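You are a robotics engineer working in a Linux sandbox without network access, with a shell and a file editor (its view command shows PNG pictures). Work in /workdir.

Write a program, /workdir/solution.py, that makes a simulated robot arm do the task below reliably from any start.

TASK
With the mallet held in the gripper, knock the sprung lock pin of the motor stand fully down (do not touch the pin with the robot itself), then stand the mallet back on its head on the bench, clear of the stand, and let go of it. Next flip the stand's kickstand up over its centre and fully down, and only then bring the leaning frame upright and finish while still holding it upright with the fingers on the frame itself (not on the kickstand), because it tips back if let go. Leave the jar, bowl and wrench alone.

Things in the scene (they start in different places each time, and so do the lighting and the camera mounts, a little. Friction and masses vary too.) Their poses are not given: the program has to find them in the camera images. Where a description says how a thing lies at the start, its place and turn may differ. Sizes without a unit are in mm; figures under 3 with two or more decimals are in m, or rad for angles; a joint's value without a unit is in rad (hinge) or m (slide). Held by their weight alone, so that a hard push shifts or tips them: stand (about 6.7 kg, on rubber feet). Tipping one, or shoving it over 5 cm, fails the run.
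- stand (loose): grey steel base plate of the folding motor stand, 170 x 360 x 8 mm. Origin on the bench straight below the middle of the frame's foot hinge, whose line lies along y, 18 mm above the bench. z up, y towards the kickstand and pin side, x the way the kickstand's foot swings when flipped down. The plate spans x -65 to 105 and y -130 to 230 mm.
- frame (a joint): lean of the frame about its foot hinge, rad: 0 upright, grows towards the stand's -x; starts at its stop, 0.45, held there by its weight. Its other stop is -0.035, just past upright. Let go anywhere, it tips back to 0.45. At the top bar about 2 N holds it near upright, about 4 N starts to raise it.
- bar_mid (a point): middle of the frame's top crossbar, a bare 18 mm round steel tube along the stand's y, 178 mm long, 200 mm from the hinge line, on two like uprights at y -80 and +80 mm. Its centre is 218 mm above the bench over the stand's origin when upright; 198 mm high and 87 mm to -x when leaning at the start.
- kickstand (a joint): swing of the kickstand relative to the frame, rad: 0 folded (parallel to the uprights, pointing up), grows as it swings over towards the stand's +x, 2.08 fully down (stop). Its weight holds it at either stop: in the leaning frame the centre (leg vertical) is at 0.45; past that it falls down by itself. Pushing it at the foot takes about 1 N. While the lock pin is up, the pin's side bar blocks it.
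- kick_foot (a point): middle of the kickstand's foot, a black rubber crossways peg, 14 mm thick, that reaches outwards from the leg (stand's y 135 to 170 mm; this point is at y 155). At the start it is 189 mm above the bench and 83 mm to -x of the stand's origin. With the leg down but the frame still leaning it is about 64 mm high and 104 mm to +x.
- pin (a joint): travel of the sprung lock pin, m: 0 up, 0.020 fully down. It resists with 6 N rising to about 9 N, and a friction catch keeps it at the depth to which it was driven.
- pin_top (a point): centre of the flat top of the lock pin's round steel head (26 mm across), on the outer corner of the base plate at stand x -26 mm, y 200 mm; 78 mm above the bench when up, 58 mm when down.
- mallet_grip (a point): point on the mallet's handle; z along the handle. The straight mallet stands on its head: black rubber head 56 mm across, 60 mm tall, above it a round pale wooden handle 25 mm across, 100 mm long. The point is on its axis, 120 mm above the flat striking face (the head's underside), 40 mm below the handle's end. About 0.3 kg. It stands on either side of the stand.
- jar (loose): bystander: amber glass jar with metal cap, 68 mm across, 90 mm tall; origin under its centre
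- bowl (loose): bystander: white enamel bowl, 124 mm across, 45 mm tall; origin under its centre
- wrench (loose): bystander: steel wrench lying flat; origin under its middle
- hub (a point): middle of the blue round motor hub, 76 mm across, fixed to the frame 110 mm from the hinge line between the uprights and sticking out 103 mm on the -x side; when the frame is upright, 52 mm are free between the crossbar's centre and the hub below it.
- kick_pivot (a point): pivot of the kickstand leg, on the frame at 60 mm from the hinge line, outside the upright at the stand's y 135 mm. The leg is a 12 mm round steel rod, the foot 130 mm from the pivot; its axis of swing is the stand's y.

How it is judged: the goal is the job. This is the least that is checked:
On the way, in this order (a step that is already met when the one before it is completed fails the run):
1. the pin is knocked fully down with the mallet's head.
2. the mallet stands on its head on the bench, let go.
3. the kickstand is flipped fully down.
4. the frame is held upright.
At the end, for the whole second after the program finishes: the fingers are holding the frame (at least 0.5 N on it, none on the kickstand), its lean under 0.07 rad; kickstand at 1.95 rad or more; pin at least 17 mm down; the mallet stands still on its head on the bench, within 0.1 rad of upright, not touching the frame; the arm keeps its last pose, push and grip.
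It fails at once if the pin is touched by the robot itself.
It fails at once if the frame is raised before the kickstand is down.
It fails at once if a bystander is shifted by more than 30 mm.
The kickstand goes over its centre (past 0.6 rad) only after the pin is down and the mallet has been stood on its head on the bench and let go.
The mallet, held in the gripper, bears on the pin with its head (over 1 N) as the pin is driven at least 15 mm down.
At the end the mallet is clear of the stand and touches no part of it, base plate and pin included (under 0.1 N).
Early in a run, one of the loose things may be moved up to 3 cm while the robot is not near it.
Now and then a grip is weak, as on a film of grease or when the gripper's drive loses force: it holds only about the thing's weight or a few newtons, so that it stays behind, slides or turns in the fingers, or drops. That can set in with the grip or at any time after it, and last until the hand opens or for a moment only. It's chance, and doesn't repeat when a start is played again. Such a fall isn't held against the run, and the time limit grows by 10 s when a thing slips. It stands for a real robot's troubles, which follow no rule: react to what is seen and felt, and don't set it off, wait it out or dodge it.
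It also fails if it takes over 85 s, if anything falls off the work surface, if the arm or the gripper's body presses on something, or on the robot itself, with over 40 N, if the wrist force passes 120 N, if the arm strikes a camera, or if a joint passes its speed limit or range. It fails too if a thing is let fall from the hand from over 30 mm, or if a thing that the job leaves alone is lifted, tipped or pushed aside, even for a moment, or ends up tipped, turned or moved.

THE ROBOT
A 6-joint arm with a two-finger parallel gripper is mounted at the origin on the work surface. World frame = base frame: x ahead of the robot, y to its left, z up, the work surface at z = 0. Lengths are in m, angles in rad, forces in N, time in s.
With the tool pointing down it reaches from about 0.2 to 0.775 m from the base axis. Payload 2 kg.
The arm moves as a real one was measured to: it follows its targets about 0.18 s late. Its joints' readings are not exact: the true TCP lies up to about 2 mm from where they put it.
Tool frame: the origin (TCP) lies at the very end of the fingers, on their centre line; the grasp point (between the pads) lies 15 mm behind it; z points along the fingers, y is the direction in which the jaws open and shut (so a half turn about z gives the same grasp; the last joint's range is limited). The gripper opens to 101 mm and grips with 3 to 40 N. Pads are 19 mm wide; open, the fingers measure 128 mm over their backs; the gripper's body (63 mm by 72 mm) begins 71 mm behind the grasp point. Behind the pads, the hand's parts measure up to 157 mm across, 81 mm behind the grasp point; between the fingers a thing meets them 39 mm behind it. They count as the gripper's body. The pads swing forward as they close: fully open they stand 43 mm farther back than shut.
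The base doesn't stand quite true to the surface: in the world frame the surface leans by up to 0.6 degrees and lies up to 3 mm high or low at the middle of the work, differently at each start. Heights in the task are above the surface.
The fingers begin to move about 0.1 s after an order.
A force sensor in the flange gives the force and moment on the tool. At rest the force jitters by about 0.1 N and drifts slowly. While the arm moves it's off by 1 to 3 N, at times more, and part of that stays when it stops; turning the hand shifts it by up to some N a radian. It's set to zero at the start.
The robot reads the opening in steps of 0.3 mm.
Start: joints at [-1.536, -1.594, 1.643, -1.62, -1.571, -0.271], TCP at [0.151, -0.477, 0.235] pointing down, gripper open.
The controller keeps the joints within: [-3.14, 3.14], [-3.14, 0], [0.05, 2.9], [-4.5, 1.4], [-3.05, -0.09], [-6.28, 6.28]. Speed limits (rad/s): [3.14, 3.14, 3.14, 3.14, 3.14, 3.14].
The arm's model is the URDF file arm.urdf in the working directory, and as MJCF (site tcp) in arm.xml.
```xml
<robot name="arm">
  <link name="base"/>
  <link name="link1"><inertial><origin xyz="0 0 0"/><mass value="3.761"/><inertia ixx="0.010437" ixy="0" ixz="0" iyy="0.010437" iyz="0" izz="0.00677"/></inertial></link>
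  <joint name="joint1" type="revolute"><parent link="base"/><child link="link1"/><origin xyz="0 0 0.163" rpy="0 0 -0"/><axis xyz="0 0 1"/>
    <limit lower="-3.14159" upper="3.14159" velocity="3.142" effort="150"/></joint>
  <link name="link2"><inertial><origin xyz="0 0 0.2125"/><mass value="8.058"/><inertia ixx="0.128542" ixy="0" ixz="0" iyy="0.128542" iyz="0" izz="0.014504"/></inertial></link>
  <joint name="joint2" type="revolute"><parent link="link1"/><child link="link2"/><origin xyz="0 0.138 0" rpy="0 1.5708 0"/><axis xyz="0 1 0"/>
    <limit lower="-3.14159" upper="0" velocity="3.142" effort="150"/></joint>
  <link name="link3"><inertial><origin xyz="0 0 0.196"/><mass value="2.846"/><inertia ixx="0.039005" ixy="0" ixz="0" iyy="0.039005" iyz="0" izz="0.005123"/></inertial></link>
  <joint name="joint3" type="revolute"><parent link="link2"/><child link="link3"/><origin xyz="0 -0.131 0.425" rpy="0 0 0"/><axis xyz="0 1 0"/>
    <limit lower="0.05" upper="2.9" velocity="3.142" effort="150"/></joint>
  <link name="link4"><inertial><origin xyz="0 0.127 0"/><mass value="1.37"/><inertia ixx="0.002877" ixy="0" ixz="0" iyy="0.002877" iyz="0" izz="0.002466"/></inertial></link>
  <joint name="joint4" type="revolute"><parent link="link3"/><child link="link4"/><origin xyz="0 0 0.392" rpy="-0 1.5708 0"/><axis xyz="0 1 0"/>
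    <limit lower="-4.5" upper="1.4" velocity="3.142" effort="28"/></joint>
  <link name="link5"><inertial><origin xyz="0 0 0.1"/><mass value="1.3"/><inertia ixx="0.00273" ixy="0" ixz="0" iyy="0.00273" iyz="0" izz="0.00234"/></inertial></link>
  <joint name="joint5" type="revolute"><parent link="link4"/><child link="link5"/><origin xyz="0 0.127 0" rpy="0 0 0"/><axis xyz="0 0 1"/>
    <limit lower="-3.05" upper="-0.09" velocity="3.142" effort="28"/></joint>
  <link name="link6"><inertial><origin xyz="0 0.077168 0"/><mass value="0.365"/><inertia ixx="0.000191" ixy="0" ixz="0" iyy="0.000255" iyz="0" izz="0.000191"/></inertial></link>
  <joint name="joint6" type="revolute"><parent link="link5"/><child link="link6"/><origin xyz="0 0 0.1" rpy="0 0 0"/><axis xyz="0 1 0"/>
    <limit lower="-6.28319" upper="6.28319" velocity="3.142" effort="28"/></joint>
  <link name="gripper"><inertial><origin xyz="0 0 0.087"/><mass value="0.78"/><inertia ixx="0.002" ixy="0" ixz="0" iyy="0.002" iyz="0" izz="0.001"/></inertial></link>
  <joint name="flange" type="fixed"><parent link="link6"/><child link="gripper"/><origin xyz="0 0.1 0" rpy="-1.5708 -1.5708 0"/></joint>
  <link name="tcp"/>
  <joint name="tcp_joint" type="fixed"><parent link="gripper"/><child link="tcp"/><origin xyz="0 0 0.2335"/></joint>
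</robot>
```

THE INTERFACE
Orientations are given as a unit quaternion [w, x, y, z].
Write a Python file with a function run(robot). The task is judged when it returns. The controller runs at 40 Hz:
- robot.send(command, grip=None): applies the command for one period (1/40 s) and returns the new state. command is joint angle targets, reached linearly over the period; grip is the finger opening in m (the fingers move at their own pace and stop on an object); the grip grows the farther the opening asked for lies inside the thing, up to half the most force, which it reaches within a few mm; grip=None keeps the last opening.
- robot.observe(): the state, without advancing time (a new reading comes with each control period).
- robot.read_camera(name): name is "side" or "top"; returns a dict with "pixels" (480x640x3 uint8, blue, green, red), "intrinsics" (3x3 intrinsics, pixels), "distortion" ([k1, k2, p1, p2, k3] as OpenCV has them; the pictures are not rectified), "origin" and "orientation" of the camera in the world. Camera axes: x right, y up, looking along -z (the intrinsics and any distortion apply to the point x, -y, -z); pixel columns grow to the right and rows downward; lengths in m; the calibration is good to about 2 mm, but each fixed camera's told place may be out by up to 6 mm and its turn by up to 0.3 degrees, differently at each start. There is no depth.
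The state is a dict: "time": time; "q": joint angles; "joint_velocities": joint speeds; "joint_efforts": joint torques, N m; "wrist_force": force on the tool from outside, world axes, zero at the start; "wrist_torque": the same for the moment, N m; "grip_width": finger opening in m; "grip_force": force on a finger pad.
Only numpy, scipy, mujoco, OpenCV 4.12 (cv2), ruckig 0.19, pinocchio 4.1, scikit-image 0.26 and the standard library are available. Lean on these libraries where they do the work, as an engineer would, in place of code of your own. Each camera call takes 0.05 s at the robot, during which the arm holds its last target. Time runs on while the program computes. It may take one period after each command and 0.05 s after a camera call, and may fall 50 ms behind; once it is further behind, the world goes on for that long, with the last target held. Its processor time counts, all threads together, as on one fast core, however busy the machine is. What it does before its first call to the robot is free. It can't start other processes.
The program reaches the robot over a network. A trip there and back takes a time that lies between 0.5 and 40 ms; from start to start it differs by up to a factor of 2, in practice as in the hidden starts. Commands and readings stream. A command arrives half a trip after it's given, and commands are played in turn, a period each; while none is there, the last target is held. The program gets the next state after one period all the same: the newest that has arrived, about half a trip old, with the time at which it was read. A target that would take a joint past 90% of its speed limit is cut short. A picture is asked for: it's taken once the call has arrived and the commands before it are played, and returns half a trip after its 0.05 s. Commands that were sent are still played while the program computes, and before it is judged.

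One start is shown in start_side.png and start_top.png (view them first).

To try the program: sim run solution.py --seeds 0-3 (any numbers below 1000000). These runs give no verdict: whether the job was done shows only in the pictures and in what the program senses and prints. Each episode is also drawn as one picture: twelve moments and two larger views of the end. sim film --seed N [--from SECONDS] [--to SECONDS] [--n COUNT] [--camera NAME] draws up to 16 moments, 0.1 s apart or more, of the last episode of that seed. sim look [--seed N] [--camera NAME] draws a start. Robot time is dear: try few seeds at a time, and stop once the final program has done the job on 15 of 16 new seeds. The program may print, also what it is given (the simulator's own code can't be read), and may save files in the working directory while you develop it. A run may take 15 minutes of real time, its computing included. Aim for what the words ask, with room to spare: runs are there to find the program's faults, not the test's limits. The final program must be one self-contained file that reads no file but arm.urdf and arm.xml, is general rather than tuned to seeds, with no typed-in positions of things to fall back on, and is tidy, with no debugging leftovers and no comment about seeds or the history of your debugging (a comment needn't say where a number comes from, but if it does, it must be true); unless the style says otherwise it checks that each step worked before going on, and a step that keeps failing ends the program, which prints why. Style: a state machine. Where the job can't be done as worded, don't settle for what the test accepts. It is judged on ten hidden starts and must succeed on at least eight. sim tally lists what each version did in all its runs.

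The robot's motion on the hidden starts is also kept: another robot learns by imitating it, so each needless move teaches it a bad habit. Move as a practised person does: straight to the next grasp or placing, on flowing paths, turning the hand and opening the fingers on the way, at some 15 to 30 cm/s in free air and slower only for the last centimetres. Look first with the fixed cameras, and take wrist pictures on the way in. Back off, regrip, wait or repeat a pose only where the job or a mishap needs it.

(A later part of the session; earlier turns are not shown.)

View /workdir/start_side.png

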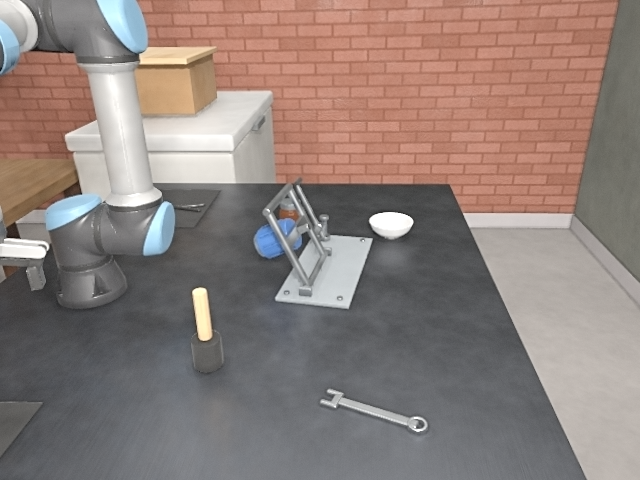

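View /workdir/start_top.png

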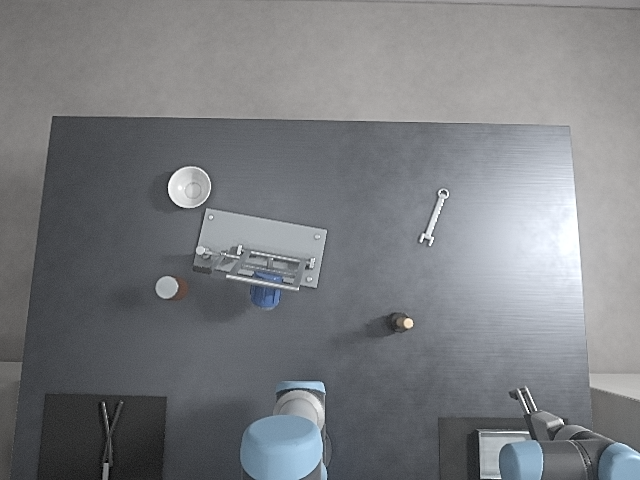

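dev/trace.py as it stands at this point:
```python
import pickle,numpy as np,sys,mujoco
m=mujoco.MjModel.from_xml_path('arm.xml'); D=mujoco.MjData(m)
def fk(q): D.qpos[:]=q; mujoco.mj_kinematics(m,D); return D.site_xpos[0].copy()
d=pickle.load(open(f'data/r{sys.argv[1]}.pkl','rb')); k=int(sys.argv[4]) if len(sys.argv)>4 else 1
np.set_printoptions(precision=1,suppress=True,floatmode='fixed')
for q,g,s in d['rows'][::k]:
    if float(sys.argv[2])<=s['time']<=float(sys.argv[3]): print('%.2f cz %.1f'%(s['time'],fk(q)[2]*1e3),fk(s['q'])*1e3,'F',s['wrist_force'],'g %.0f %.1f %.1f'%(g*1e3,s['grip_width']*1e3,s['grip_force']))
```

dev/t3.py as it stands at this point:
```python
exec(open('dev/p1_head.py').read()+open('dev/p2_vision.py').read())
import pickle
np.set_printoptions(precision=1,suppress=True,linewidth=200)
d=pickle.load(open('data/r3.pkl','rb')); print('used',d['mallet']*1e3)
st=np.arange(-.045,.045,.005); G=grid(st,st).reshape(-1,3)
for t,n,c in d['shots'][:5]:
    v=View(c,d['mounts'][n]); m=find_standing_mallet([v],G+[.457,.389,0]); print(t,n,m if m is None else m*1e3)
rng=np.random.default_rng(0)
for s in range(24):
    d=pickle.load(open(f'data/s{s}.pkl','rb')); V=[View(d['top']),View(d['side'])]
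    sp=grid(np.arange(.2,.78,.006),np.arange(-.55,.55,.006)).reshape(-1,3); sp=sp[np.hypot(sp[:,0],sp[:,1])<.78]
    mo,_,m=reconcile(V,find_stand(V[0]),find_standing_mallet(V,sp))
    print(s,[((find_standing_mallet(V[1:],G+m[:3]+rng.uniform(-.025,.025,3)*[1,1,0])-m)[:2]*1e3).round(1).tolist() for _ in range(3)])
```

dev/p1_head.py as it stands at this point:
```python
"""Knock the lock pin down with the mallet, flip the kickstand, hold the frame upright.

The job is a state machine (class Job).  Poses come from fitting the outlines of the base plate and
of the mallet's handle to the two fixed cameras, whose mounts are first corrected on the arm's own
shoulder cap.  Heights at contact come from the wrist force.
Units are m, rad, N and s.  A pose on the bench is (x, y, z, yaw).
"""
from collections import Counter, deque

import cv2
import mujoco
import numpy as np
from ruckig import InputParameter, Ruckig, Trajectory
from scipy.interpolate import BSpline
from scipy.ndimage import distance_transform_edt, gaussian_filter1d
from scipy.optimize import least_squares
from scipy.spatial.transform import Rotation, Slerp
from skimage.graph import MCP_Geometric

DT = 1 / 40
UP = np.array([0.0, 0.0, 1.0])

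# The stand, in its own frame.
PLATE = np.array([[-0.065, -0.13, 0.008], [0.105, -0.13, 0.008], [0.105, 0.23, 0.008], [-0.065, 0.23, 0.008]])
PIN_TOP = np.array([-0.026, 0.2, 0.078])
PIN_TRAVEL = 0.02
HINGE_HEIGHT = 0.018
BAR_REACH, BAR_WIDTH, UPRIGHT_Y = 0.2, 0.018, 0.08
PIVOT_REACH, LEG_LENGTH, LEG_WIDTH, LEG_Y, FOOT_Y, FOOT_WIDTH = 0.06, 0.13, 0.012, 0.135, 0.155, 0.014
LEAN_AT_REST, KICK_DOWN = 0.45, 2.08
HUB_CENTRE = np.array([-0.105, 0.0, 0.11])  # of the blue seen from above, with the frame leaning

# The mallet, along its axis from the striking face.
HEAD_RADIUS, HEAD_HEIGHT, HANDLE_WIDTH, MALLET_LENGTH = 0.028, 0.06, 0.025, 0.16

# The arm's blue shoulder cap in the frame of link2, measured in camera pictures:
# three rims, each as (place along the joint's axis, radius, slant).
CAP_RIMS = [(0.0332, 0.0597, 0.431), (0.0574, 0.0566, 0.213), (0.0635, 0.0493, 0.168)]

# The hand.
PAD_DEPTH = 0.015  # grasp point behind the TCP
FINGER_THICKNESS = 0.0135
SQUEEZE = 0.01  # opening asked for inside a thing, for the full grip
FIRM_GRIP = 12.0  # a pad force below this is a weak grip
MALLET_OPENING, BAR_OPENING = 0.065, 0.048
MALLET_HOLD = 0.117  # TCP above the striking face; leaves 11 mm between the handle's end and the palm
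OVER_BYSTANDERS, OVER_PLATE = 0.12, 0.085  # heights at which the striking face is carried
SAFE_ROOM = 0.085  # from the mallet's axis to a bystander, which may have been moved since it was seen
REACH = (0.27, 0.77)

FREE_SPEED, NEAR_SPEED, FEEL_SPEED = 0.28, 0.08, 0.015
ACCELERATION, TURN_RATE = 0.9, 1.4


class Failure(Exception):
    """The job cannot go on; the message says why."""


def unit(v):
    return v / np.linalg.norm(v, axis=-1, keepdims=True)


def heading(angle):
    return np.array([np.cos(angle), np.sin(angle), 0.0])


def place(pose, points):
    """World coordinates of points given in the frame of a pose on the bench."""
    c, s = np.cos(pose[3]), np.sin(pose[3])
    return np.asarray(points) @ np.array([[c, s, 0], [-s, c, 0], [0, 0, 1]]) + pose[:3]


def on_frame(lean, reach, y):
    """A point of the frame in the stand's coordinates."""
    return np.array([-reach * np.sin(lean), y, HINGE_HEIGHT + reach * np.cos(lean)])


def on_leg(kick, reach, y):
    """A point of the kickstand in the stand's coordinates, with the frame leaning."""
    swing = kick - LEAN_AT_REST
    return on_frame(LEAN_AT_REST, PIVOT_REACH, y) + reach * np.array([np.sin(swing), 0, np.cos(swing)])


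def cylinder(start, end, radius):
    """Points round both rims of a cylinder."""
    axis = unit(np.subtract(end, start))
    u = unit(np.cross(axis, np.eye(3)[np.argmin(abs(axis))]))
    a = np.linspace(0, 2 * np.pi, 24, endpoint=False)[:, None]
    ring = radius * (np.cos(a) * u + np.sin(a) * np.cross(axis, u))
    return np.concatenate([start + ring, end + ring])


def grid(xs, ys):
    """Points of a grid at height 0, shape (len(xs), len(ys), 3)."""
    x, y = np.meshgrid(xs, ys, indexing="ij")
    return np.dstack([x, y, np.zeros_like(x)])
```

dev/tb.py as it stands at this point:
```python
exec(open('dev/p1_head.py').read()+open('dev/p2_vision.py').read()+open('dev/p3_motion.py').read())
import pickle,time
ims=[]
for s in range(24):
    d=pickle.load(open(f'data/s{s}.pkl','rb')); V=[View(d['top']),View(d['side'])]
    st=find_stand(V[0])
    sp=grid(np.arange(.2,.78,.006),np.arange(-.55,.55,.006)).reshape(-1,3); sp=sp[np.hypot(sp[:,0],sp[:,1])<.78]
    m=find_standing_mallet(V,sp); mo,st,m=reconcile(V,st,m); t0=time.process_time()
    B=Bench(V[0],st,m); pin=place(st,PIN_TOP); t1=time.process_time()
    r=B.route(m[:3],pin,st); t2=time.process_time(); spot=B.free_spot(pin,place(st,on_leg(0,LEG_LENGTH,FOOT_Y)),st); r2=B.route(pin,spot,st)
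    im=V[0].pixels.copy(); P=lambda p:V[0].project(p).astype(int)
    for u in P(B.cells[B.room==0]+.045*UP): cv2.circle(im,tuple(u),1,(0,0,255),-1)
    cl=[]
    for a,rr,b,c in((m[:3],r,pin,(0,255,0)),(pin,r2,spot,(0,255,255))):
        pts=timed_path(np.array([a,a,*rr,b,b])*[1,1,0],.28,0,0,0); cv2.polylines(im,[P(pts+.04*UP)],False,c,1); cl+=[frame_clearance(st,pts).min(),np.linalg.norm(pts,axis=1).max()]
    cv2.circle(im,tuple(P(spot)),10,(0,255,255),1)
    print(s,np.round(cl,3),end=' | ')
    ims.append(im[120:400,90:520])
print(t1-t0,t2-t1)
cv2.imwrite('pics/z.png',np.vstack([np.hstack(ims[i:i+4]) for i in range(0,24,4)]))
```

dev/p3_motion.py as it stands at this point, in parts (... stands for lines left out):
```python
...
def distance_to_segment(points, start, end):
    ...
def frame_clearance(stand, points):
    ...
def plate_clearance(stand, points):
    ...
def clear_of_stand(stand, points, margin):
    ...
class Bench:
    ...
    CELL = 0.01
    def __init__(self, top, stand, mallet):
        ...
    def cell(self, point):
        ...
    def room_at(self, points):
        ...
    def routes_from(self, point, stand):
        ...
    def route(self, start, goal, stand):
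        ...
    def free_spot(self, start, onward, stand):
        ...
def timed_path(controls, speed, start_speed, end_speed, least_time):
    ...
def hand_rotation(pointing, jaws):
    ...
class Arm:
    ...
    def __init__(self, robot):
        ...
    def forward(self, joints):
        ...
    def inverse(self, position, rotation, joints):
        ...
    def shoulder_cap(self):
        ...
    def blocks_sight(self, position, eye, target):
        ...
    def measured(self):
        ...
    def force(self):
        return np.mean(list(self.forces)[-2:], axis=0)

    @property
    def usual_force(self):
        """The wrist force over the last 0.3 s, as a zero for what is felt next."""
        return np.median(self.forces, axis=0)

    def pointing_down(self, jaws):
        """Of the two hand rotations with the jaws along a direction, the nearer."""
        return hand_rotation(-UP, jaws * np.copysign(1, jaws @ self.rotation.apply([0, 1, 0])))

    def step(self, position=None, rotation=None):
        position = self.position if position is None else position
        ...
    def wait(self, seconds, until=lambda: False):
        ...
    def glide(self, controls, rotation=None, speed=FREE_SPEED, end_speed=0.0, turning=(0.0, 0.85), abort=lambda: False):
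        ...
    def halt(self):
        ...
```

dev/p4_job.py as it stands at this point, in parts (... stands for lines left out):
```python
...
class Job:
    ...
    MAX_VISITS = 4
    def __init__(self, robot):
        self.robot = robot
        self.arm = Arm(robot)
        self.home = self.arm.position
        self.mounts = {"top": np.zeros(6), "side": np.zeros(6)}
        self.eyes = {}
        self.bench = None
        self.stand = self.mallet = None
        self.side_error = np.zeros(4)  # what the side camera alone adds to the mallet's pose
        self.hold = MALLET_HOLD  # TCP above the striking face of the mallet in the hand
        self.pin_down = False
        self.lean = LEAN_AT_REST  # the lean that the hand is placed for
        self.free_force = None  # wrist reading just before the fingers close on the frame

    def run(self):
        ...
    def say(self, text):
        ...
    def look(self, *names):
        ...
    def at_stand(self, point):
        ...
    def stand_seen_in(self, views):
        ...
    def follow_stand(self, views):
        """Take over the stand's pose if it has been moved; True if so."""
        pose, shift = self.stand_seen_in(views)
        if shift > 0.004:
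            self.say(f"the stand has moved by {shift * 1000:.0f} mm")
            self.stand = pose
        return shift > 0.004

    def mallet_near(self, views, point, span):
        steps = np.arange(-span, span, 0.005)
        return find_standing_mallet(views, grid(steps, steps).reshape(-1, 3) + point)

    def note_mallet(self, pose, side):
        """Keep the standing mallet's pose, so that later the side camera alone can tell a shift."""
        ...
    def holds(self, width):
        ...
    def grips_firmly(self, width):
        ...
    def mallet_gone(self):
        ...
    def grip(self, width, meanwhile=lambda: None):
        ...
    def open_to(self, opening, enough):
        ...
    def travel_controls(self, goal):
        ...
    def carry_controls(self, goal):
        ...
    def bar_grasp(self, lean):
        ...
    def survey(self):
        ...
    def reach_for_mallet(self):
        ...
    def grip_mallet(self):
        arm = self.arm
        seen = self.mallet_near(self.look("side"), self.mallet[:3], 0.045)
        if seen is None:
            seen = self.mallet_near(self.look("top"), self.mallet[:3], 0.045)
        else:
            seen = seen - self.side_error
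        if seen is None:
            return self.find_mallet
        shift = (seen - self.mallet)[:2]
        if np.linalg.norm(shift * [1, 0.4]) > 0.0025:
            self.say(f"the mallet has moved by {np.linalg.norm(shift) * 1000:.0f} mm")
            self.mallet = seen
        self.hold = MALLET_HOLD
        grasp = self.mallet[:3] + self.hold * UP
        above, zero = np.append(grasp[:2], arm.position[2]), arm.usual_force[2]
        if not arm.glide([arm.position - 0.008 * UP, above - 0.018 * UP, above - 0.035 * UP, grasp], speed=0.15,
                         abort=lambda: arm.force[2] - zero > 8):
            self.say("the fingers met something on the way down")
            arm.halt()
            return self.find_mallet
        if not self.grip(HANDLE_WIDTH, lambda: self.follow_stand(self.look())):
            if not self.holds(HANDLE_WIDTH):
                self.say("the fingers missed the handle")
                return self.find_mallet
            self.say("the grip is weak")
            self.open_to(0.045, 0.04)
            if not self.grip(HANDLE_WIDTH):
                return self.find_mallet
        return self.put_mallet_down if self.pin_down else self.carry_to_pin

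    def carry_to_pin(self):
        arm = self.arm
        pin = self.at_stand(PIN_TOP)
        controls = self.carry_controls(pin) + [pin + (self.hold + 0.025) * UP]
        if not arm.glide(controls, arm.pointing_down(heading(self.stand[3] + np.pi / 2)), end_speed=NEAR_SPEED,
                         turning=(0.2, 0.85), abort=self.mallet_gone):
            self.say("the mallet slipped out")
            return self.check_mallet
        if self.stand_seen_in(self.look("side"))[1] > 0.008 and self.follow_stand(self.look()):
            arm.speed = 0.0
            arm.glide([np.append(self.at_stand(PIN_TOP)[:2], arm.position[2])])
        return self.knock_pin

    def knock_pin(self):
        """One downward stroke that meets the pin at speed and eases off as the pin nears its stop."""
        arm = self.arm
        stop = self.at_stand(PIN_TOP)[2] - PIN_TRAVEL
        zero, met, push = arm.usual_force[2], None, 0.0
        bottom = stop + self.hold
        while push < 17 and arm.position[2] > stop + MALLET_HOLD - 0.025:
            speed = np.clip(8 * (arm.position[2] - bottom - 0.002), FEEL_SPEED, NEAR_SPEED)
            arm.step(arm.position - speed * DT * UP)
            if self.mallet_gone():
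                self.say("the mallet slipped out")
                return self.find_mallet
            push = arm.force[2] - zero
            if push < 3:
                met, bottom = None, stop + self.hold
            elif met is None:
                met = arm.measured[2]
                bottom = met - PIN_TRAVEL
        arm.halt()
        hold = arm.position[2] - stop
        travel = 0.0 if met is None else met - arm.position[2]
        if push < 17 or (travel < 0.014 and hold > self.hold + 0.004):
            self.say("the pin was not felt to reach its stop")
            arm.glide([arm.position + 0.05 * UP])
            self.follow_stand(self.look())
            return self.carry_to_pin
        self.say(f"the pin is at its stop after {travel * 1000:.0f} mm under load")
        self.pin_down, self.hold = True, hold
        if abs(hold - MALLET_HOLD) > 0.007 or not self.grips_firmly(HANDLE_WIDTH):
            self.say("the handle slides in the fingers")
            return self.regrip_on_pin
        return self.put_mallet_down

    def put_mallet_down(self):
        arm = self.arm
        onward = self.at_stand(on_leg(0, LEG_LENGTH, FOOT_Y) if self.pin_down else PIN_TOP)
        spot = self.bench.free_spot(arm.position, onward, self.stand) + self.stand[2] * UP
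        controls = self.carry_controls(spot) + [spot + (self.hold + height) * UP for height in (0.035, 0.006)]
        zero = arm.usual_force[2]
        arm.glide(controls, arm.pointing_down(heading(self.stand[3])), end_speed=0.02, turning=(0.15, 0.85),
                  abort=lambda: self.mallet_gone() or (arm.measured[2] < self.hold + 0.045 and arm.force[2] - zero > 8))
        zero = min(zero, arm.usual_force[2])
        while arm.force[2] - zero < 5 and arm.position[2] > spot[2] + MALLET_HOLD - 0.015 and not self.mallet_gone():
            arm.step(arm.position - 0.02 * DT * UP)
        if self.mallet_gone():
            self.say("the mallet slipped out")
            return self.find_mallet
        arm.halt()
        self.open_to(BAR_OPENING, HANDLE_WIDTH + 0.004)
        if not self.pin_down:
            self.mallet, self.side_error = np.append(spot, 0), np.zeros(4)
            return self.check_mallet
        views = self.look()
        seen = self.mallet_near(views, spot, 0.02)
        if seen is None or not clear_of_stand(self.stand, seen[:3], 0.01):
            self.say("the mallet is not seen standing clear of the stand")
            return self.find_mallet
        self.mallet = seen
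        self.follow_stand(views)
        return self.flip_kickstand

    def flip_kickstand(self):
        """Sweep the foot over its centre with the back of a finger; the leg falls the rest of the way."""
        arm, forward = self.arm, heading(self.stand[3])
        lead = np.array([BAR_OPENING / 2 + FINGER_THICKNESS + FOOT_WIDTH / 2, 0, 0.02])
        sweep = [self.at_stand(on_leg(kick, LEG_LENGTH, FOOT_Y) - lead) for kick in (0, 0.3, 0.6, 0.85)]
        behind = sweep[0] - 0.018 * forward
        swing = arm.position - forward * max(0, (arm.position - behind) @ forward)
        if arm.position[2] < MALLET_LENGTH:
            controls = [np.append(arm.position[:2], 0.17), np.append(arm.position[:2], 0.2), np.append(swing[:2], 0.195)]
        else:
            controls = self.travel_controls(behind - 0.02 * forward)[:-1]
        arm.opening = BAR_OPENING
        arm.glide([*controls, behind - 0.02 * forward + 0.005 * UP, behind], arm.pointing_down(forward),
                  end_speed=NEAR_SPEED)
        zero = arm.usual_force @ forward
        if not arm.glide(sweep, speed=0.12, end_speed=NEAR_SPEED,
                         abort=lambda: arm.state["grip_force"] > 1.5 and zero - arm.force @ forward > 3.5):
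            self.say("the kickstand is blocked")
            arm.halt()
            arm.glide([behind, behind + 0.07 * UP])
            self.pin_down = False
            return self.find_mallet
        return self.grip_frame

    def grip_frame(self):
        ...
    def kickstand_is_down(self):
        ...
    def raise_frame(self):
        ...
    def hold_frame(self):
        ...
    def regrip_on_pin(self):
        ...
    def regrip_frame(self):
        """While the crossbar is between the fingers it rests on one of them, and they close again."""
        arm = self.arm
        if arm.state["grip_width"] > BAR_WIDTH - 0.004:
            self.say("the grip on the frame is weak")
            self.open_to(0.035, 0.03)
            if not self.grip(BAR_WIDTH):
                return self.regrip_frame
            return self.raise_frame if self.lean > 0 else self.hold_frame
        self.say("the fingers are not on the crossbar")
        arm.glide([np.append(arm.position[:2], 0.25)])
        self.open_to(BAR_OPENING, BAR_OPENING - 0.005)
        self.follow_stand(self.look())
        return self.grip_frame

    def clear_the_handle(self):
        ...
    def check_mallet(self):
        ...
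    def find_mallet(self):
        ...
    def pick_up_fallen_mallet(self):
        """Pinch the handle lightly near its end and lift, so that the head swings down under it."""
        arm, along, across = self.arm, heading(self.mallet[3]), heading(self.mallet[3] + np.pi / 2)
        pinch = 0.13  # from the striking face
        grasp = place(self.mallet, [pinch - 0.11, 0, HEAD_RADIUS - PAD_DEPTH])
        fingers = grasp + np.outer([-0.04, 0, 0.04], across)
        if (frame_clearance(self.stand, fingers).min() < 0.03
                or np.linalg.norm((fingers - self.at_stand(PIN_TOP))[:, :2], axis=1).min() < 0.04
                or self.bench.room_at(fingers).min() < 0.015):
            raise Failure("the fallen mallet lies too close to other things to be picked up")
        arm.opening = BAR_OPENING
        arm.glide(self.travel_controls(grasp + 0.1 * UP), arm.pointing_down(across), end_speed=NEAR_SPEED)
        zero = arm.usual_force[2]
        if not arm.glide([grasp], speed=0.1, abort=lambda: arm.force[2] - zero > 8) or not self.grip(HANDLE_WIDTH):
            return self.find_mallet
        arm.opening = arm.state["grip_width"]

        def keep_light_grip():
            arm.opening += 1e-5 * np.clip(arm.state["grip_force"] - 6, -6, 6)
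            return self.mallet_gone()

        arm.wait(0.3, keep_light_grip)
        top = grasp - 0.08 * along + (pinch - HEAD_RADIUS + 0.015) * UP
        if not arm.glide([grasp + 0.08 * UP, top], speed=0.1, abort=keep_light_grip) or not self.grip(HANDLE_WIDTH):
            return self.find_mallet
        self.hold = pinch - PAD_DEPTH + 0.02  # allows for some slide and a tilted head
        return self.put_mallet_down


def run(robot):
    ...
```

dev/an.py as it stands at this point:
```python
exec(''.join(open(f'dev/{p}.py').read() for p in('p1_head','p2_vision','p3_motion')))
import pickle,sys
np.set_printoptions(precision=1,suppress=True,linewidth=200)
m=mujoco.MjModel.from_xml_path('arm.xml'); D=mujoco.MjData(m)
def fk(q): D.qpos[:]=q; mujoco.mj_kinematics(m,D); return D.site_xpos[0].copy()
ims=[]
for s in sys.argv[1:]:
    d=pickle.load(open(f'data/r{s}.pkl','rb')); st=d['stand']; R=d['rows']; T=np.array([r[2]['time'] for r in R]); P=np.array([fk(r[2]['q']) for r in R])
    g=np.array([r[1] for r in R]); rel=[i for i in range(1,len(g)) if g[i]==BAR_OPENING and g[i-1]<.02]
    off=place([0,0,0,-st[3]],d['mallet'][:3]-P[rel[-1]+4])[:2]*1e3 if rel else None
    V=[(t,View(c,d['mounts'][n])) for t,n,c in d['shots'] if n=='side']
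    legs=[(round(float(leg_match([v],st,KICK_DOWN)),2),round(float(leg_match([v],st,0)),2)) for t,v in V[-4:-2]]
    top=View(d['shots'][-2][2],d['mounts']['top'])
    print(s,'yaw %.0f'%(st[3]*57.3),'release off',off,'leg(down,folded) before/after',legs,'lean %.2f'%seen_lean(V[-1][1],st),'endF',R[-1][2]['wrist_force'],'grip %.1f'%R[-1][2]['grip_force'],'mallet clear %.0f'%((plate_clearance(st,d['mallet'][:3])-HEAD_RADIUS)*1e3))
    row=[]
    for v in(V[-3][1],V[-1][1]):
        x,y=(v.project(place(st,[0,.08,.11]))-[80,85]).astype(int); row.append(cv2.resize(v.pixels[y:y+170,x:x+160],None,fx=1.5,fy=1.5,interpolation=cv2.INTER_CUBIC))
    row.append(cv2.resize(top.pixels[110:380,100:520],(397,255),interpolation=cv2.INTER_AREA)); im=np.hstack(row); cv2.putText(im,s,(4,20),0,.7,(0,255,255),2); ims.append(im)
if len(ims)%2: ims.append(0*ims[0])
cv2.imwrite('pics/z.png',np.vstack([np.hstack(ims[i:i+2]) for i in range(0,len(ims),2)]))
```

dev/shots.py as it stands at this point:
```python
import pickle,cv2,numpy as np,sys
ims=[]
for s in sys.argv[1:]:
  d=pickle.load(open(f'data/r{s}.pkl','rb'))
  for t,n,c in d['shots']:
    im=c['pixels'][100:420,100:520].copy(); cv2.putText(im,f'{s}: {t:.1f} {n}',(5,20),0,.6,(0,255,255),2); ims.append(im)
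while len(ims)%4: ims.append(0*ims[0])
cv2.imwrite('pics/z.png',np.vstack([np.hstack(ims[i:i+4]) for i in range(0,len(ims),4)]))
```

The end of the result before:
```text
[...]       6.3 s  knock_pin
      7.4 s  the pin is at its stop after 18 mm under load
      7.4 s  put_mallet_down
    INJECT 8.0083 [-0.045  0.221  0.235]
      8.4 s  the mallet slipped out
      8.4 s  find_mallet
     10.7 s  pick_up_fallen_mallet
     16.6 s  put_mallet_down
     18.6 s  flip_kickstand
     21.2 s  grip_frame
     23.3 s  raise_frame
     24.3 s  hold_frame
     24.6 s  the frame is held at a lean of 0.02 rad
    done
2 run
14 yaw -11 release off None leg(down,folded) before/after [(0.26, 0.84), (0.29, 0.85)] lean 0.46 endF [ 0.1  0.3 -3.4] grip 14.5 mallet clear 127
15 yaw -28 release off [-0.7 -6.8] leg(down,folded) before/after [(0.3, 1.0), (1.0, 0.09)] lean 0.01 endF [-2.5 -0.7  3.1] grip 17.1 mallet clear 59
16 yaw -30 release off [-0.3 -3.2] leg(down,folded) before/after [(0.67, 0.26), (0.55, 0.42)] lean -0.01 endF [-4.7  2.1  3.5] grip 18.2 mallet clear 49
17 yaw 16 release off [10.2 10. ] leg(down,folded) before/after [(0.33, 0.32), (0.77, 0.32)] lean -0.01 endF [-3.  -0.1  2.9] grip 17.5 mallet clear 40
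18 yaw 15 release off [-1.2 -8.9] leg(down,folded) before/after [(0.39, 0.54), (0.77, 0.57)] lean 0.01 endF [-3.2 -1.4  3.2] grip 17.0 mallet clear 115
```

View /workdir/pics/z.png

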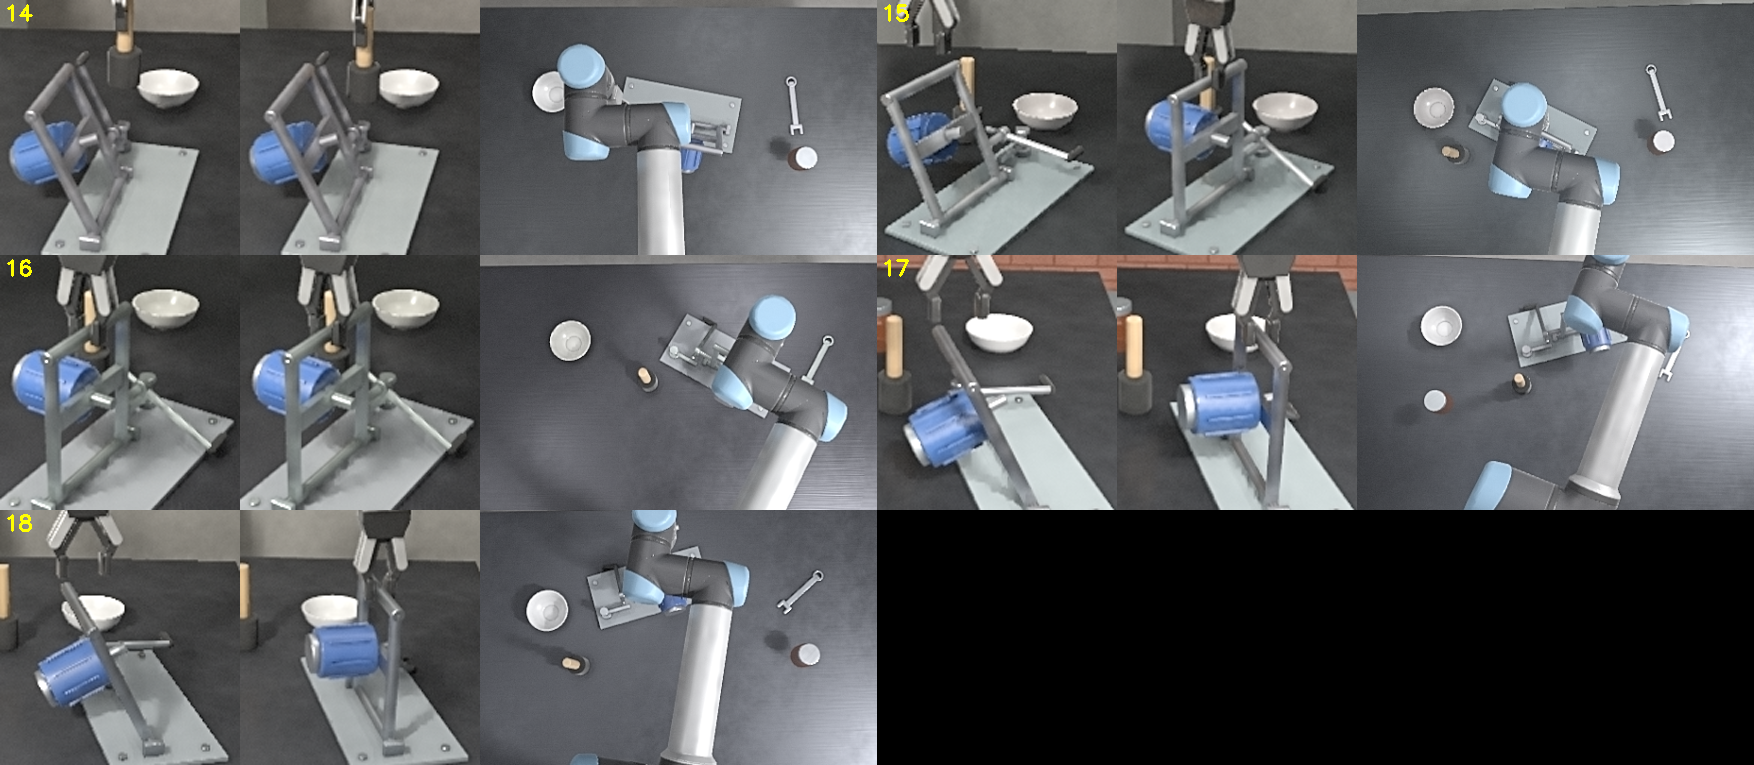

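```bash
cd /workdir; python dev/trace.py 14 6.8 9.8 5; echo;python dev/trace.py 15 7.6 9.9 5; echo; python dev/trace.py 17 8.5 9.6 2; sim film --seed 17 --from 2.2 --to 4.6 --n 12 --camera top
```

View /workdir/pics/part_2_17.png

```text
6.85 cz 192.2 [579.4 160.3 206.0] F [ 0.3  0.4 -4.3] g 25 24.7 4.1
6.97 cz 183.0 [579.5 160.1 196.2] F [ 0.2  0.2 -3.3] g 25 24.7 4.1
7.10 cz 178.6 [579.8 160.1 187.6] F [-0.2  0.1  3.4] g 25 24.7 4.1
7.22 cz 176.6 [579.7 160.1 181.6] F [ 0.5 -0.2  4.1] g 25 24.7 4.1
7.35 cz 174.8 [579.8 160.1 178.4] F [ 0.4 -0.1  4.7] g 25 24.7 4.1
7.47 cz 172.9 [579.8 160.0 176.2] F [ 0.2 -0.2  4.5] g 25 24.7 4.1
7.60 cz 171.0 [580.0 160.0 174.5] F [-0.2 -0.3  7.5] g 25 24.7 4.1
7.72 cz 169.1 [580.0 160.0 172.6] F [ 0.4 -0.5  6.7] g 25 24.7 4.1
7.85 cz 167.3 [580.0 160.0 170.8] F [ 0.1 -0.8  7.9] g 25 24.7 4.1
7.97 cz 165.4 [580.0 160.0 168.9] F [ 0.7 -0.4  7.7] g 25 24.7 4.1
8.10 cz 163.5 [580.0 160.0 167.0] F [ 0.6 -0.4  7.9] g 25 24.7 4.1
8.22 cz 161.6 [580.0 160.0 165.1] F [ 0.5 -0.3  7.9] g 25 24.7 4.1
8.35 cz 159.8 [580.0 160.0 163.3] F [-0.4 -0.2  8.5] g 25 24.7 4.1
8.47 cz 157.9 [580.0 160.0 161.4] F [-0.2 -0.3  8.4] g 25 24.7 4.1
8.60 cz 156.0 [580.0 160.0 159.5] F [ 0.1 -0.6  8.1] g 25 24.7 4.1
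8.72 cz 154.1 [580.0 159.9 157.6] F [ 0.4 -0.4  8.2] g 25 24.7 4.1
8.85 cz 152.3 [580.1 159.9 155.8] F [-0.2 -0.9  9.3] g 25 24.7 4.0
8.97 cz 150.4 [580.3 159.8 154.2] F [-0.1 -1.4 12.8] g 25 24.7 3.6
9.10 cz 154.4 [580.4 159.7 153.3] F [-0.1 -2.0 11.3] g 25 25.0 3.2
9.22 cz 162.6 [580.1 159.7 154.0] F [ 1.0  0.2 -3.5] g 25 25.0 1.7
9.35 cz 180.9 [579.9 159.8 159.6] F [ 0.4  0.8 -5.4] g 25 24.7 1.7
9.47 cz 198.0 [580.1 159.8 173.7] F [ 1.4  0.9 -3.4] g 25 24.7 1.7
9.60 cz 203.8 [580.4 159.8 189.9] F [-0.4  0.8 -2.9] g 25 24.7 1.7

7.70 cz 166.9 [586.1 210.2 170.5] F [-2.9  0.2  8.9] g 25 24.7 3.7
7.83 cz 165.0 [586.1 210.2 168.6] F [-2.8 -0.3  8.9] g 25 24.7 3.7
7.95 cz 163.2 [586.1 210.2 166.7] F [-2.9 -0.5  8.6] g 25 24.7 3.7
8.07 cz 161.3 [586.1 210.2 164.8] F [-3.1 -0.0  8.9] g 25 24.7 3.7
8.20 cz 159.4 [586.1 210.2 163.0] F [-2.6 -0.0  9.3] g 25 24.7 3.7
8.32 cz 157.5 [586.1 210.3 161.1] F [-2.9  0.2  9.0] g 25 24.7 3.7
8.45 cz 155.7 [586.1 210.3 159.2] F [-2.8 -0.6  9.0] g 25 24.7 3.7
8.57 cz 153.8 [586.1 210.3 157.3] F [-2.7  0.1  8.7] g 25 24.7 3.7
8.70 cz 151.9 [586.1 210.3 155.5] F [-3.2  0.0  9.8] g 25 24.7 3.6
8.82 cz 150.0 [586.3 210.3 154.0] F [-3.3 -0.3 14.8] g 25 24.7 3.0
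8.95 cz 153.5 [586.7 210.2 152.9] F [-3.4 -0.6 18.1] g 40 24.7 2.3
9.07 cz 153.5 [586.2 210.2 152.8] F [-2.5  0.3  0.9] g 40 31.9 0.0
9.20 cz 155.8 [586.4 210.3 153.2] F [-2.4  0.2  1.0] g 40 39.9 0.0
9.32 cz 165.0 [586.3 210.2 155.2] F [-2.3 -0.2 -0.5] g 40 39.9 0.0
9.45 cz 173.3 [586.4 210.3 161.7] F [-3.2  0.3 -0.1] g 40 39.9 0.0
9.57 cz 174.4 [586.6 210.3 169.4] F [-2.9 -0.2  0.2] g 15 39.9 0.0
9.70 cz 174.4 [586.5 210.3 173.1] F [-2.7  0.3 -0.6] g 15 35.9 0.0
9.82 cz 174.5 [586.5 210.3 174.2] F [-2.7  0.4 -1.0] g 15 24.1 17.8

8.50 cz 210.1 [629.2  76.8 203.5] F [ 3.7 -2.0 -3.3] g 15 24.1 19.6
8.55 cz 209.5 [625.6  79.1 205.7] F [ 4.0 -2.5 -2.7] g 35 24.1 19.6
8.60 cz 208.3 [620.5  82.1 207.2] F [ 4.9 -3.1 -2.5] g 35 24.1 19.6
8.65 cz 206.5 [613.9  85.7 208.1] F [ 3.7 -1.5  0.9] g 15 28.1 0.0
8.70 cz 204.3 [606.2  89.1 208.4] F [4.8 0.1 0.2] g 15 34.2 1.2
8.75 cz 201.6 [597.7  92.0 207.9] F [2.3 0.2 0.6] g 15 33.9 0.0
8.80 cz 198.3 [588.7  93.7 206.7] F [1.2 1.9 0.1] g 15 27.8 0.4
8.85 cz 194.5 [579.5  94.0 205.0] F [ 5.0 -0.1  1.1] g 15 23.0 19.2
8.90 cz 190.2 [570.2  93.0 202.9] F [2.8 0.3 4.5] g 15 23.0 18.7
8.95 cz 185.4 [560.2  91.0 199.8] F [-0.2  0.8 -2.2] g 15 23.0 17.6
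9.00 cz 180.4 [550.2  88.2 196.0] F [ 1.8 -0.3 -2.9] g 15 23.0 17.8
9.05 cz 175.1 [541.3  84.7 192.0] F [ 3.7 -1.5 -2.8] g 15 23.0 17.8
9.10 cz 169.1 [533.3  81.3 187.6] F [ 1.5 -1.4 -3.9] g 15 23.0 17.8
9.15 cz 162.2 [526.6  78.2 182.9] F [ 0.4 -0.5 -1.9] g 15 23.0 17.8
9.20 cz 154.9 [521.4  75.6 177.6] F [ 0.0  1.0 -3.1] g 15 23.0 17.8
9.25 cz 147.8 [517.5  73.7 171.7] F [ 0.8 -0.3 -2.4] g 15 23.0 17.8
9.30 cz 141.9 [514.8  72.3 165.2] F [ 0.4  0.2 -2.4] g 15 23.0 17.8
9.35 cz 137.3 [512.9  71.4 158.6] F [ 0.9 -0.3 -3.1] g 15 23.0 17.8
9.40 cz 134.2 [512.6  70.8 153.0] F [ 0.2 -0.5 55.1] g 15 23.0 24.9
9.45 cz 153.0 [514.5  70.2 150.4] F [ 3.5  1.1 54.5] g 48 23.0 25.7
9.50 cz 153.0 [514.3  70.2 149.0] F [ 3.3  1.5 35.5] g 48 23.2 26.0
9.55 cz 153.0 [513.4  70.5 149.4] F [1.1 0.3 3.5] g 48 24.4 2.0
9.60 cz 153.0 [512.2  70.6 149.7] F [ 0.0 -0.3  0.0] g 48 30.4 0.2
picture: /workdir/pics/part_2_17.png
```

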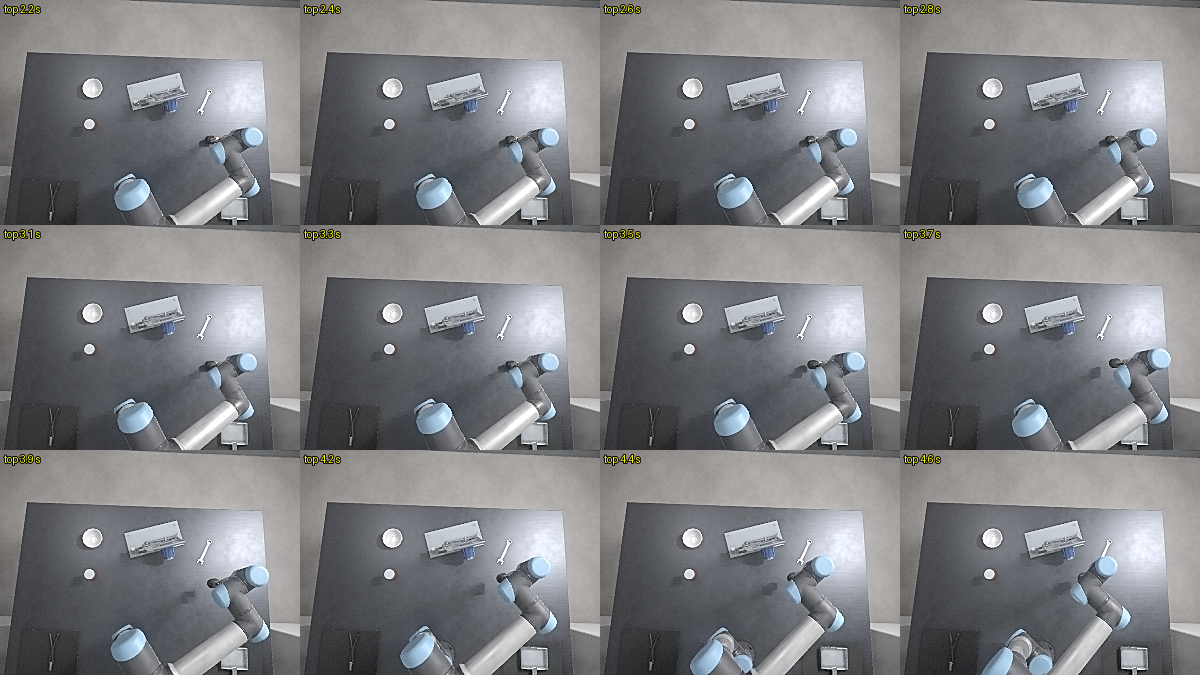

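```bash
cd /workdir; python - <<'E'
p='dev/p1_head.py'; s=open(p).read()
s=s.replace("MALLET_HOLD = 0.117  # TCP above the striking face; leaves 11 mm between the handle's end and the palm","MALLET_HOLD = 0.112  # TCP above the striking face\nHANDLE_SLIDE = 0.016  # from there, how far a weak grip lets the handle slide before it meets the palm")
s=s.replace("ACCELERATION, TURN_RATE = 0.9, 1.4\n","ACCELERATION, TURN_RATE = 0.9, 1.4\nEARLY = 4.0  # a look before this time is repeated on nearing the stand, which may yet be moved\n")
open(p,'w').write(s)
p='dev/p3_motion.py'; s=open(p).read()
s=s.replace('''    def pointing_down(''','''    def bumped(self):
        """Whether the hand, or what it holds, has just come down on something."""
        return self.force[2] - self.usual_force[2] > 8

    def pointing_down(''')
open(p,'w').write(s)
p='dev/p4_job.py'; s=open(p).read()
a=s.index("    def carry_to_pin("); b=s.index("    def flip_kickstand(")
s=s[:a]+'''    def carry_to_pin(self):
        arm = self.arm
        pin = self.at_stand(PIN_TOP)
        look_due = self.stand_checked < EARLY and frame_clearance(self.stand, arm.position) > 0.15

        def upset():
            nonlocal look_due
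            if look_due and frame_clearance(self.stand, arm.position) < 0.15:
                look_due = False
                return self.stand_moved()
            return self.mallet_gone()

        arrived = arm.glide(self.carry_controls(pin) + [pin + (self.hold + 0.025) * UP],
                            arm.pointing_down(heading(self.stand[3] + np.pi / 2)),
                            end_speed=NEAR_SPEED, turning=(0.2, 0.85), abort=upset)
        if self.mallet_gone():
            self.say("the mallet slipped out")
            return self.check_mallet
        if not arrived:
            return self.carry_to_pin
        if self.stand_moved():
            arm.glide([np.append(self.at_stand(PIN_TOP)[:2], arm.position[2])])
        return self.knock_pin

    def knock_pin(self):
        """One downward stroke that meets the pin at speed and eases off as the pin nears its stop."""
        arm = self.arm
        stop, stop_force = self.at_stand(PIN_TOP)[2] - PIN_TRAVEL, 17
        lowest = stop + MALLET_HOLD - HANDLE_SLIDE - 0.014
        zero, met, push = arm.usual_force[2], None, 0.0
        while push < stop_force and arm.position[2] > lowest:
            bottom = stop + self.hold if met is None else met - PIN_TRAVEL
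            speed = np.clip(8 * (arm.position[2] - bottom - 0.002), FEEL_SPEED, NEAR_SPEED)
            arm.step(arm.position - speed * DT * UP)
            if self.mallet_gone():
                self.say("the mallet slipped out")
                return self.find_mallet
            push = arm.force[2] - zero
            if push < 3:
                met = None
            elif met is None:
                met = arm.measured[2]
        arm.halt()
        hold = arm.position[2] - stop
        travel = 0.0 if met is None else met - arm.position[2]
        if push < stop_force or (travel < 0.014 and hold > self.hold + 0.004):
            self.say("the pin was not felt to reach its stop")
            self.hold = max(self.hold, hold)
            return self.put_mallet_down
        self.say(f"the pin is at its stop after {travel * 1000:.0f} mm under load")
        self.pin_down, self.hold = True, hold
        if abs(hold - MALLET_HOLD) > 0.008 or not self.grips_firmly(HANDLE_WIDTH):
            self.say("the handle slides in the fingers")
            return self.regrip_on_pin
        return self.put_mallet_down

    def put_mallet_down(self):
        arm = self.arm
        onward = self.at_stand(on_leg(0, LEG_LENGTH, FOOT_Y) if self.pin_down else PIN_TOP)
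        spot = self.bench.free_spot(arm.position, onward, self.stand) + self.stand[2] * UP
        arm.glide(self.carry_controls(spot) + [spot + (self.hold + height) * UP for height in (0.035, 0.005)],
                  arm.pointing_down(heading(self.stand[3])), end_speed=FEEL_SPEED, turning=(0.15, 0.85),
                  abort=lambda: self.mallet_gone() or (arm.measured[2] < self.hold + 0.055 and arm.bumped()))
        zero, lowest = arm.usual_force[2], spot[2] + MALLET_HOLD - HANDLE_SLIDE
        while arm.force[2] - zero < 5 and arm.position[2] > lowest and not self.mallet_gone():
            arm.step(arm.position - FEEL_SPEED * DT * UP)
        if self.mallet_gone():
            self.say("the mallet slipped out")
            return self.find_mallet
        arm.halt()
        self.open_to(BAR_OPENING, HANDLE_WIDTH + 0.004)
        if not self.pin_down:
            self.mallet, self.side_error = np.append(spot, 0), np.zeros(4)
            return self.check_mallet
        views = self.look()
        self.follow_stand(views)
        seen = self.mallet_near(views, spot, 0.02)
        if seen is None or not clear_of_stand(self.stand, seen[:3], 0.01):
            self.say("the mallet is not seen standing clear of the stand")
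            return self.find_mallet
        self.mallet = seen
        return self.flip_kickstand

'''+s[b:]
s=s.replace('''        pose, shift = self.stand_seen_in(views)
        if shift''','''        pose, shift = self.stand_seen_in(views)
        self.stand_checked = self.arm.state["time"]
        if shift''')
s=s.replace('''    def mallet_near(''','''    def stand_moved(self):
        """A glance with the side camera in passing; only a shift makes the arm stop for a full look."""
        if self.stand_seen_in(self.look("side"))[1] < 0.008:
            return False
        self.arm.speed = 0.0
        return self.follow_stand(self.look())

    def mallet_near(''')
s=s.replace('''        self.stand = self.mallet = None
''','''        self.stand = self.mallet = None
        self.stand_checked = 0.0  # time of the last full look at the stand
''')
s=s.replace('''        above, zero = np.append(grasp[:2], arm.position[2]), arm.usual_force[2]
''','''        above = np.append(grasp[:2], arm.position[2])
''').replace('''        zero = arm.usual_force[2]
        if not arm.glide([grasp], speed=0.1,''','''        if not arm.glide([grasp], speed=0.1,''').replace("abort=lambda: arm.force[2] - zero > 8","abort=arm.bumped")
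s=s.replace("self.open_to(0.035, 0.03)","""width = arm.state["grip_width"]
            self.open_to(width + 0.018, width + 0.013)""")
open(p,'w').write(s)
E
cat > dev/margins.py <<'E'
exec(''.join(open(f'dev/{p}.py').read() for p in('p1_head','p2_vision','p3_motion','p4_job')))
import pickle,sys
m=mujoco.MjModel.from_xml_path('arm.xml'); D=mujoco.MjData(m)
def fk(q): D.qpos[:]=q; mujoco.mj_kinematics(m,D); return D.site_xpos[0].copy(),D.site_xmat[0].reshape(3,3).copy()
def seg(P,a,b):
    d=b-a; t=np.clip((P-a)@d/(d@d),0,1); return np.linalg.norm(P-a-t[...,None]*d,axis=-1)
for s in sys.argv[1:]:
    d=pickle.load(open(f'data/r{s}.pkl','rb')); j=Job.__new__(Job); j.stand=st=d['stand']; S=d['shots'][2:-2]; out=[]; i=0
    while i<len(S):
        n=2 if S[i][1]=='top' and i+1<len(S) else 1; V=[View(c,d['mounts'][k]) for _,k,c in S[i:i+n]]
        pose=refine(V,search_plate(V,[st+[0,0,0,t] for t in np.linspace(-.2,.2,9)],.048)[0],plate_edges)
        h,t=(plate_match(V,p,np.zeros((1,3)))[0] for p in(st,pose)); out.append('%s%.0fmm(%+.2f)'%('TS' if n==2 else 'S',np.linalg.norm(place(pose,PIN_TOP)-place(st,PIN_TOP))*1e3,t-h)); i+=n
    R=d['rows']; F=[fk(r[2]['q']) for r in R]; P=np.array([f[0] for f in F]); Y=np.array([f[1][:,1] for f in F]); W=np.array([r[2]['grip_width'] for r in R]); G=np.array([r[2]['grip_force'] for r in R]); g=np.array([r[1] for r in R])
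    loc=lambda X:place([0,0,0,-st[3]],X-st[:3])
    tips=np.stack([loc(P+k*Y*(W[:,None]/2+.007)+(W[:,None]**2*3)*UP) for k in(-1,1)],1)
    rel=[i for i in range(1,len(g)) if g[i]==BAR_OPENING and g[i-1]<.02]
    if not rel: continue
    rel=rel[-1]; L=loc(P); foot=on_leg(0,.13,.135),on_leg(0,.13,.17); bar=on_frame(.45,.2,-.089),on_frame(.45,.2,.089)
    k=rel+np.argmax((abs(L[rel:,1]-.155)<.006)&(L[rel:,0]>-.142)&(L[rel:,0]<-.12)&(L[rel:,2]<.185)); first=np.argmax(g<.02); last=len(g)-np.argmax(g[::-1]>.02)
    mal=loc(d['mallet'][:3]); held=(G>10)&(np.arange(len(g))<rel)
    e=k+np.argmax(L[k:,1]<.14); hv=e+np.argmax(abs(L[e:,1])<.005)
    print(s,' '.join(out),'| tip-bar(reach) %.0f head-frame %.0f tip-foot %.0f tip-handle %.0f tip-bar(over) %.0f sweep grip %.1f'%(
      seg(tips[:first],*bar).min()*1e3-16,(frame_clearance(st,P[held]).min()-.028)*1e3,seg(tips[rel:k],*foot).min()*1e3-15,seg(tips[rel+16:],mal,mal+.148*UP).min()*1e3-19.5,seg(tips[e:hv],*bar).min()*1e3-16,G[rel+16:last].max()))
E
python dev/margins.py 0 1 2 3 4 5 6 7 8 9 10 11 12 13 15 16 17 18
```

```text
0 S1mm(-0.02) TS0mm(-0.00) S1mm(-0.02) S1mm(-0.02) TS0mm(-0.00) S1mm(-0.02) TS0mm(-0.00) S20mm(+0.04) S0mm(-0.01) | tip-bar(reach) 223 head-frame 27 tip-foot 16 tip-handle 11 tip-bar(over) 34 sweep grip 0.9
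1 S2mm(-0.01) TS0mm(-0.00) S2mm(-0.01) TS0mm(-0.00) S2mm(-0.01) S2mm(+0.04) S3mm(+0.04) | tip-bar(reach) 273 head-frame 23 tip-foot 16 tip-handle 11 tip-bar(over) 34 sweep grip 1.2
2 S4mm(-0.23) TS0mm(-0.00) S5mm(-0.30) S5mm(-0.30) TS0mm(+0.00) S4mm(-0.22) TS0mm(-0.00) S4mm(-0.24) S38mm(+0.04) | tip-bar(reach) 172 head-frame 26 tip-foot 16 tip-handle 11 tip-bar(over) 34 sweep grip 0.7
3 S1mm(+0.01) TS0mm(-0.00) S1mm(+0.02) TS0mm(+0.00) S27mm(-0.03) S1mm(-0.02) | tip-bar(reach) 156 head-frame 26 tip-foot 16 tip-handle 10 tip-bar(over) 34 sweep grip 1.6
4 S1mm(-0.02) TS0mm(-0.00) S1mm(-0.04) TS0mm(-0.00) S3mm(+0.09) S2mm(-0.03) | tip-bar(reach) 118 head-frame 25 tip-foot 16 tip-handle 11 tip-bar(over) 34 sweep grip 0.9
5 S5mm(-0.39) TS0mm(+0.00) S5mm(-0.39) TS0mm(-0.00) S17mm(+0.21) S4mm(-0.36) | tip-bar(reach) 161 head-frame 25 tip-foot 16 tip-handle 11 tip-bar(over) 34 sweep grip 1.7
6 S2mm(-0.03) TS0mm(+0.00) S2mm(-0.03) TS0mm(+0.00) S2mm(-0.03) S1mm(-0.00) | tip-bar(reach) 121 head-frame 21 tip-foot 16 tip-handle 11 tip-bar(over) 34 sweep grip 1.0
7 S24mm(+0.66) TS0mm(-0.00) S4mm(-0.23) TS0mm(+0.00) S3mm(-0.19) S4mm(-0.22) | tip-bar(reach) 132 head-frame 23 tip-foot 17 tip-handle 11 tip-bar(over) 34 sweep grip 0.9
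8 S1mm(+0.04) TS0mm(-0.00) S2mm(+0.04) TS0mm(-0.00) S2mm(+0.09) S3mm(+0.05) | tip-bar(reach) 95 head-frame 21 tip-foot 16 tip-handle 10 tip-bar(over) 34 sweep grip 0.8
9 S1mm(+0.00) TS0mm(+0.00) S1mm(+0.00) TS0mm(+0.00) S1mm(+0.01) S38mm(-0.00) | tip-bar(reach) 159 head-frame 20 tip-foot 16 tip-handle 9 tip-bar(over) 34 sweep grip 1.3
10 S1mm(+0.00) TS0mm(+0.00) S1mm(+0.00) TS0mm(-0.00) S1mm(+0.00) TS0mm(+0.00) S1mm(+0.00) TS0mm(-0.00) S1mm(+0.00) TS0mm(+0.00) S9mm(-0.19) S1mm(+0.02) | tip-bar(reach) 209 head-frame 25 tip-foot 16 tip-handle 10 tip-bar(over) 34 sweep grip 2.0
11 S3mm(+0.00) TS0mm(+0.00) S3mm(+0.00) TS0mm(+0.00) S3mm(+0.00) TS0mm(+0.00) S3mm(+0.00) S3mm(+0.00) TS0mm(+0.00) S3mm(+0.00) TS0mm(+0.00) S1mm(-0.01) S4mm(-0.03) | tip-bar(reach) 180 head-frame 25 tip-foot 16 tip-handle 9 tip-bar(over) 34 sweep grip 0.8
12 S1mm(+0.01) TS0mm(-0.00) S0mm(+0.06) TS0mm(+0.00) S1mm(+0.05) TS0mm(+0.00) S1mm(+0.02) TS0mm(-0.00) S0mm(+0.00) S0mm(-0.02) | tip-bar(reach) 260 head-frame 23 tip-foot 16 tip-handle 7 tip-bar(over) 34 sweep grip 1.9
13 S2mm(+0.00) TS0mm(+0.00) S2mm(+0.00) TS0mm(+0.00) S2mm(+0.00) TS0mm(-0.00) S2mm(+0.00) TS1mm(+0.00) S2mm(+0.00) TS0mm(+0.00) S3mm(+0.06) S2mm(+0.00) | tip-bar(reach) 88 head-frame 27 tip-foot 16 tip-handle 11 tip-bar(over) 34 sweep grip 1.0
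15 S1mm(+0.00) TS0mm(+0.00) S1mm(+0.01) TS0mm(+0.00) S10mm(+0.01) S1mm(+0.02) | tip-bar(reach) 65 head-frame 17 tip-foot 16 tip-handle 12 tip-bar(over) 34 sweep grip 1.7
16 S2mm(+0.00) TS0mm(+0.00) S2mm(-0.00) S2mm(+0.00) TS0mm(+0.00) S2mm(+0.00) TS0mm(+0.00) S8mm(-0.23) S2mm(-0.00) S2mm(-0.00) | tip-bar(reach) 168 head-frame 25 tip-foot 16 tip-handle 12 tip-bar(over) 34 sweep grip 17.9
17 S22mm(+0.72) TS23mm(+1.08) S2mm(-0.19) TS0mm(+0.01) TS0mm(+0.00) S1mm(+0.07) S2mm(+0.03) | tip-bar(reach) 300 head-frame 4 tip-foot 16 tip-handle 6 tip-bar(over) 34 sweep grip 0.6
18 S6mm(-0.01) TS0mm(+0.00) S7mm(-0.02) TS0mm(-0.00) TS0mm(-0.00) S4mm(-0.01) S4mm(+0.05) | tip-bar(reach) 151 head-frame 28 tip-foot 16 tip-handle 12 tip-bar(over) 34 sweep grip 2.3
```

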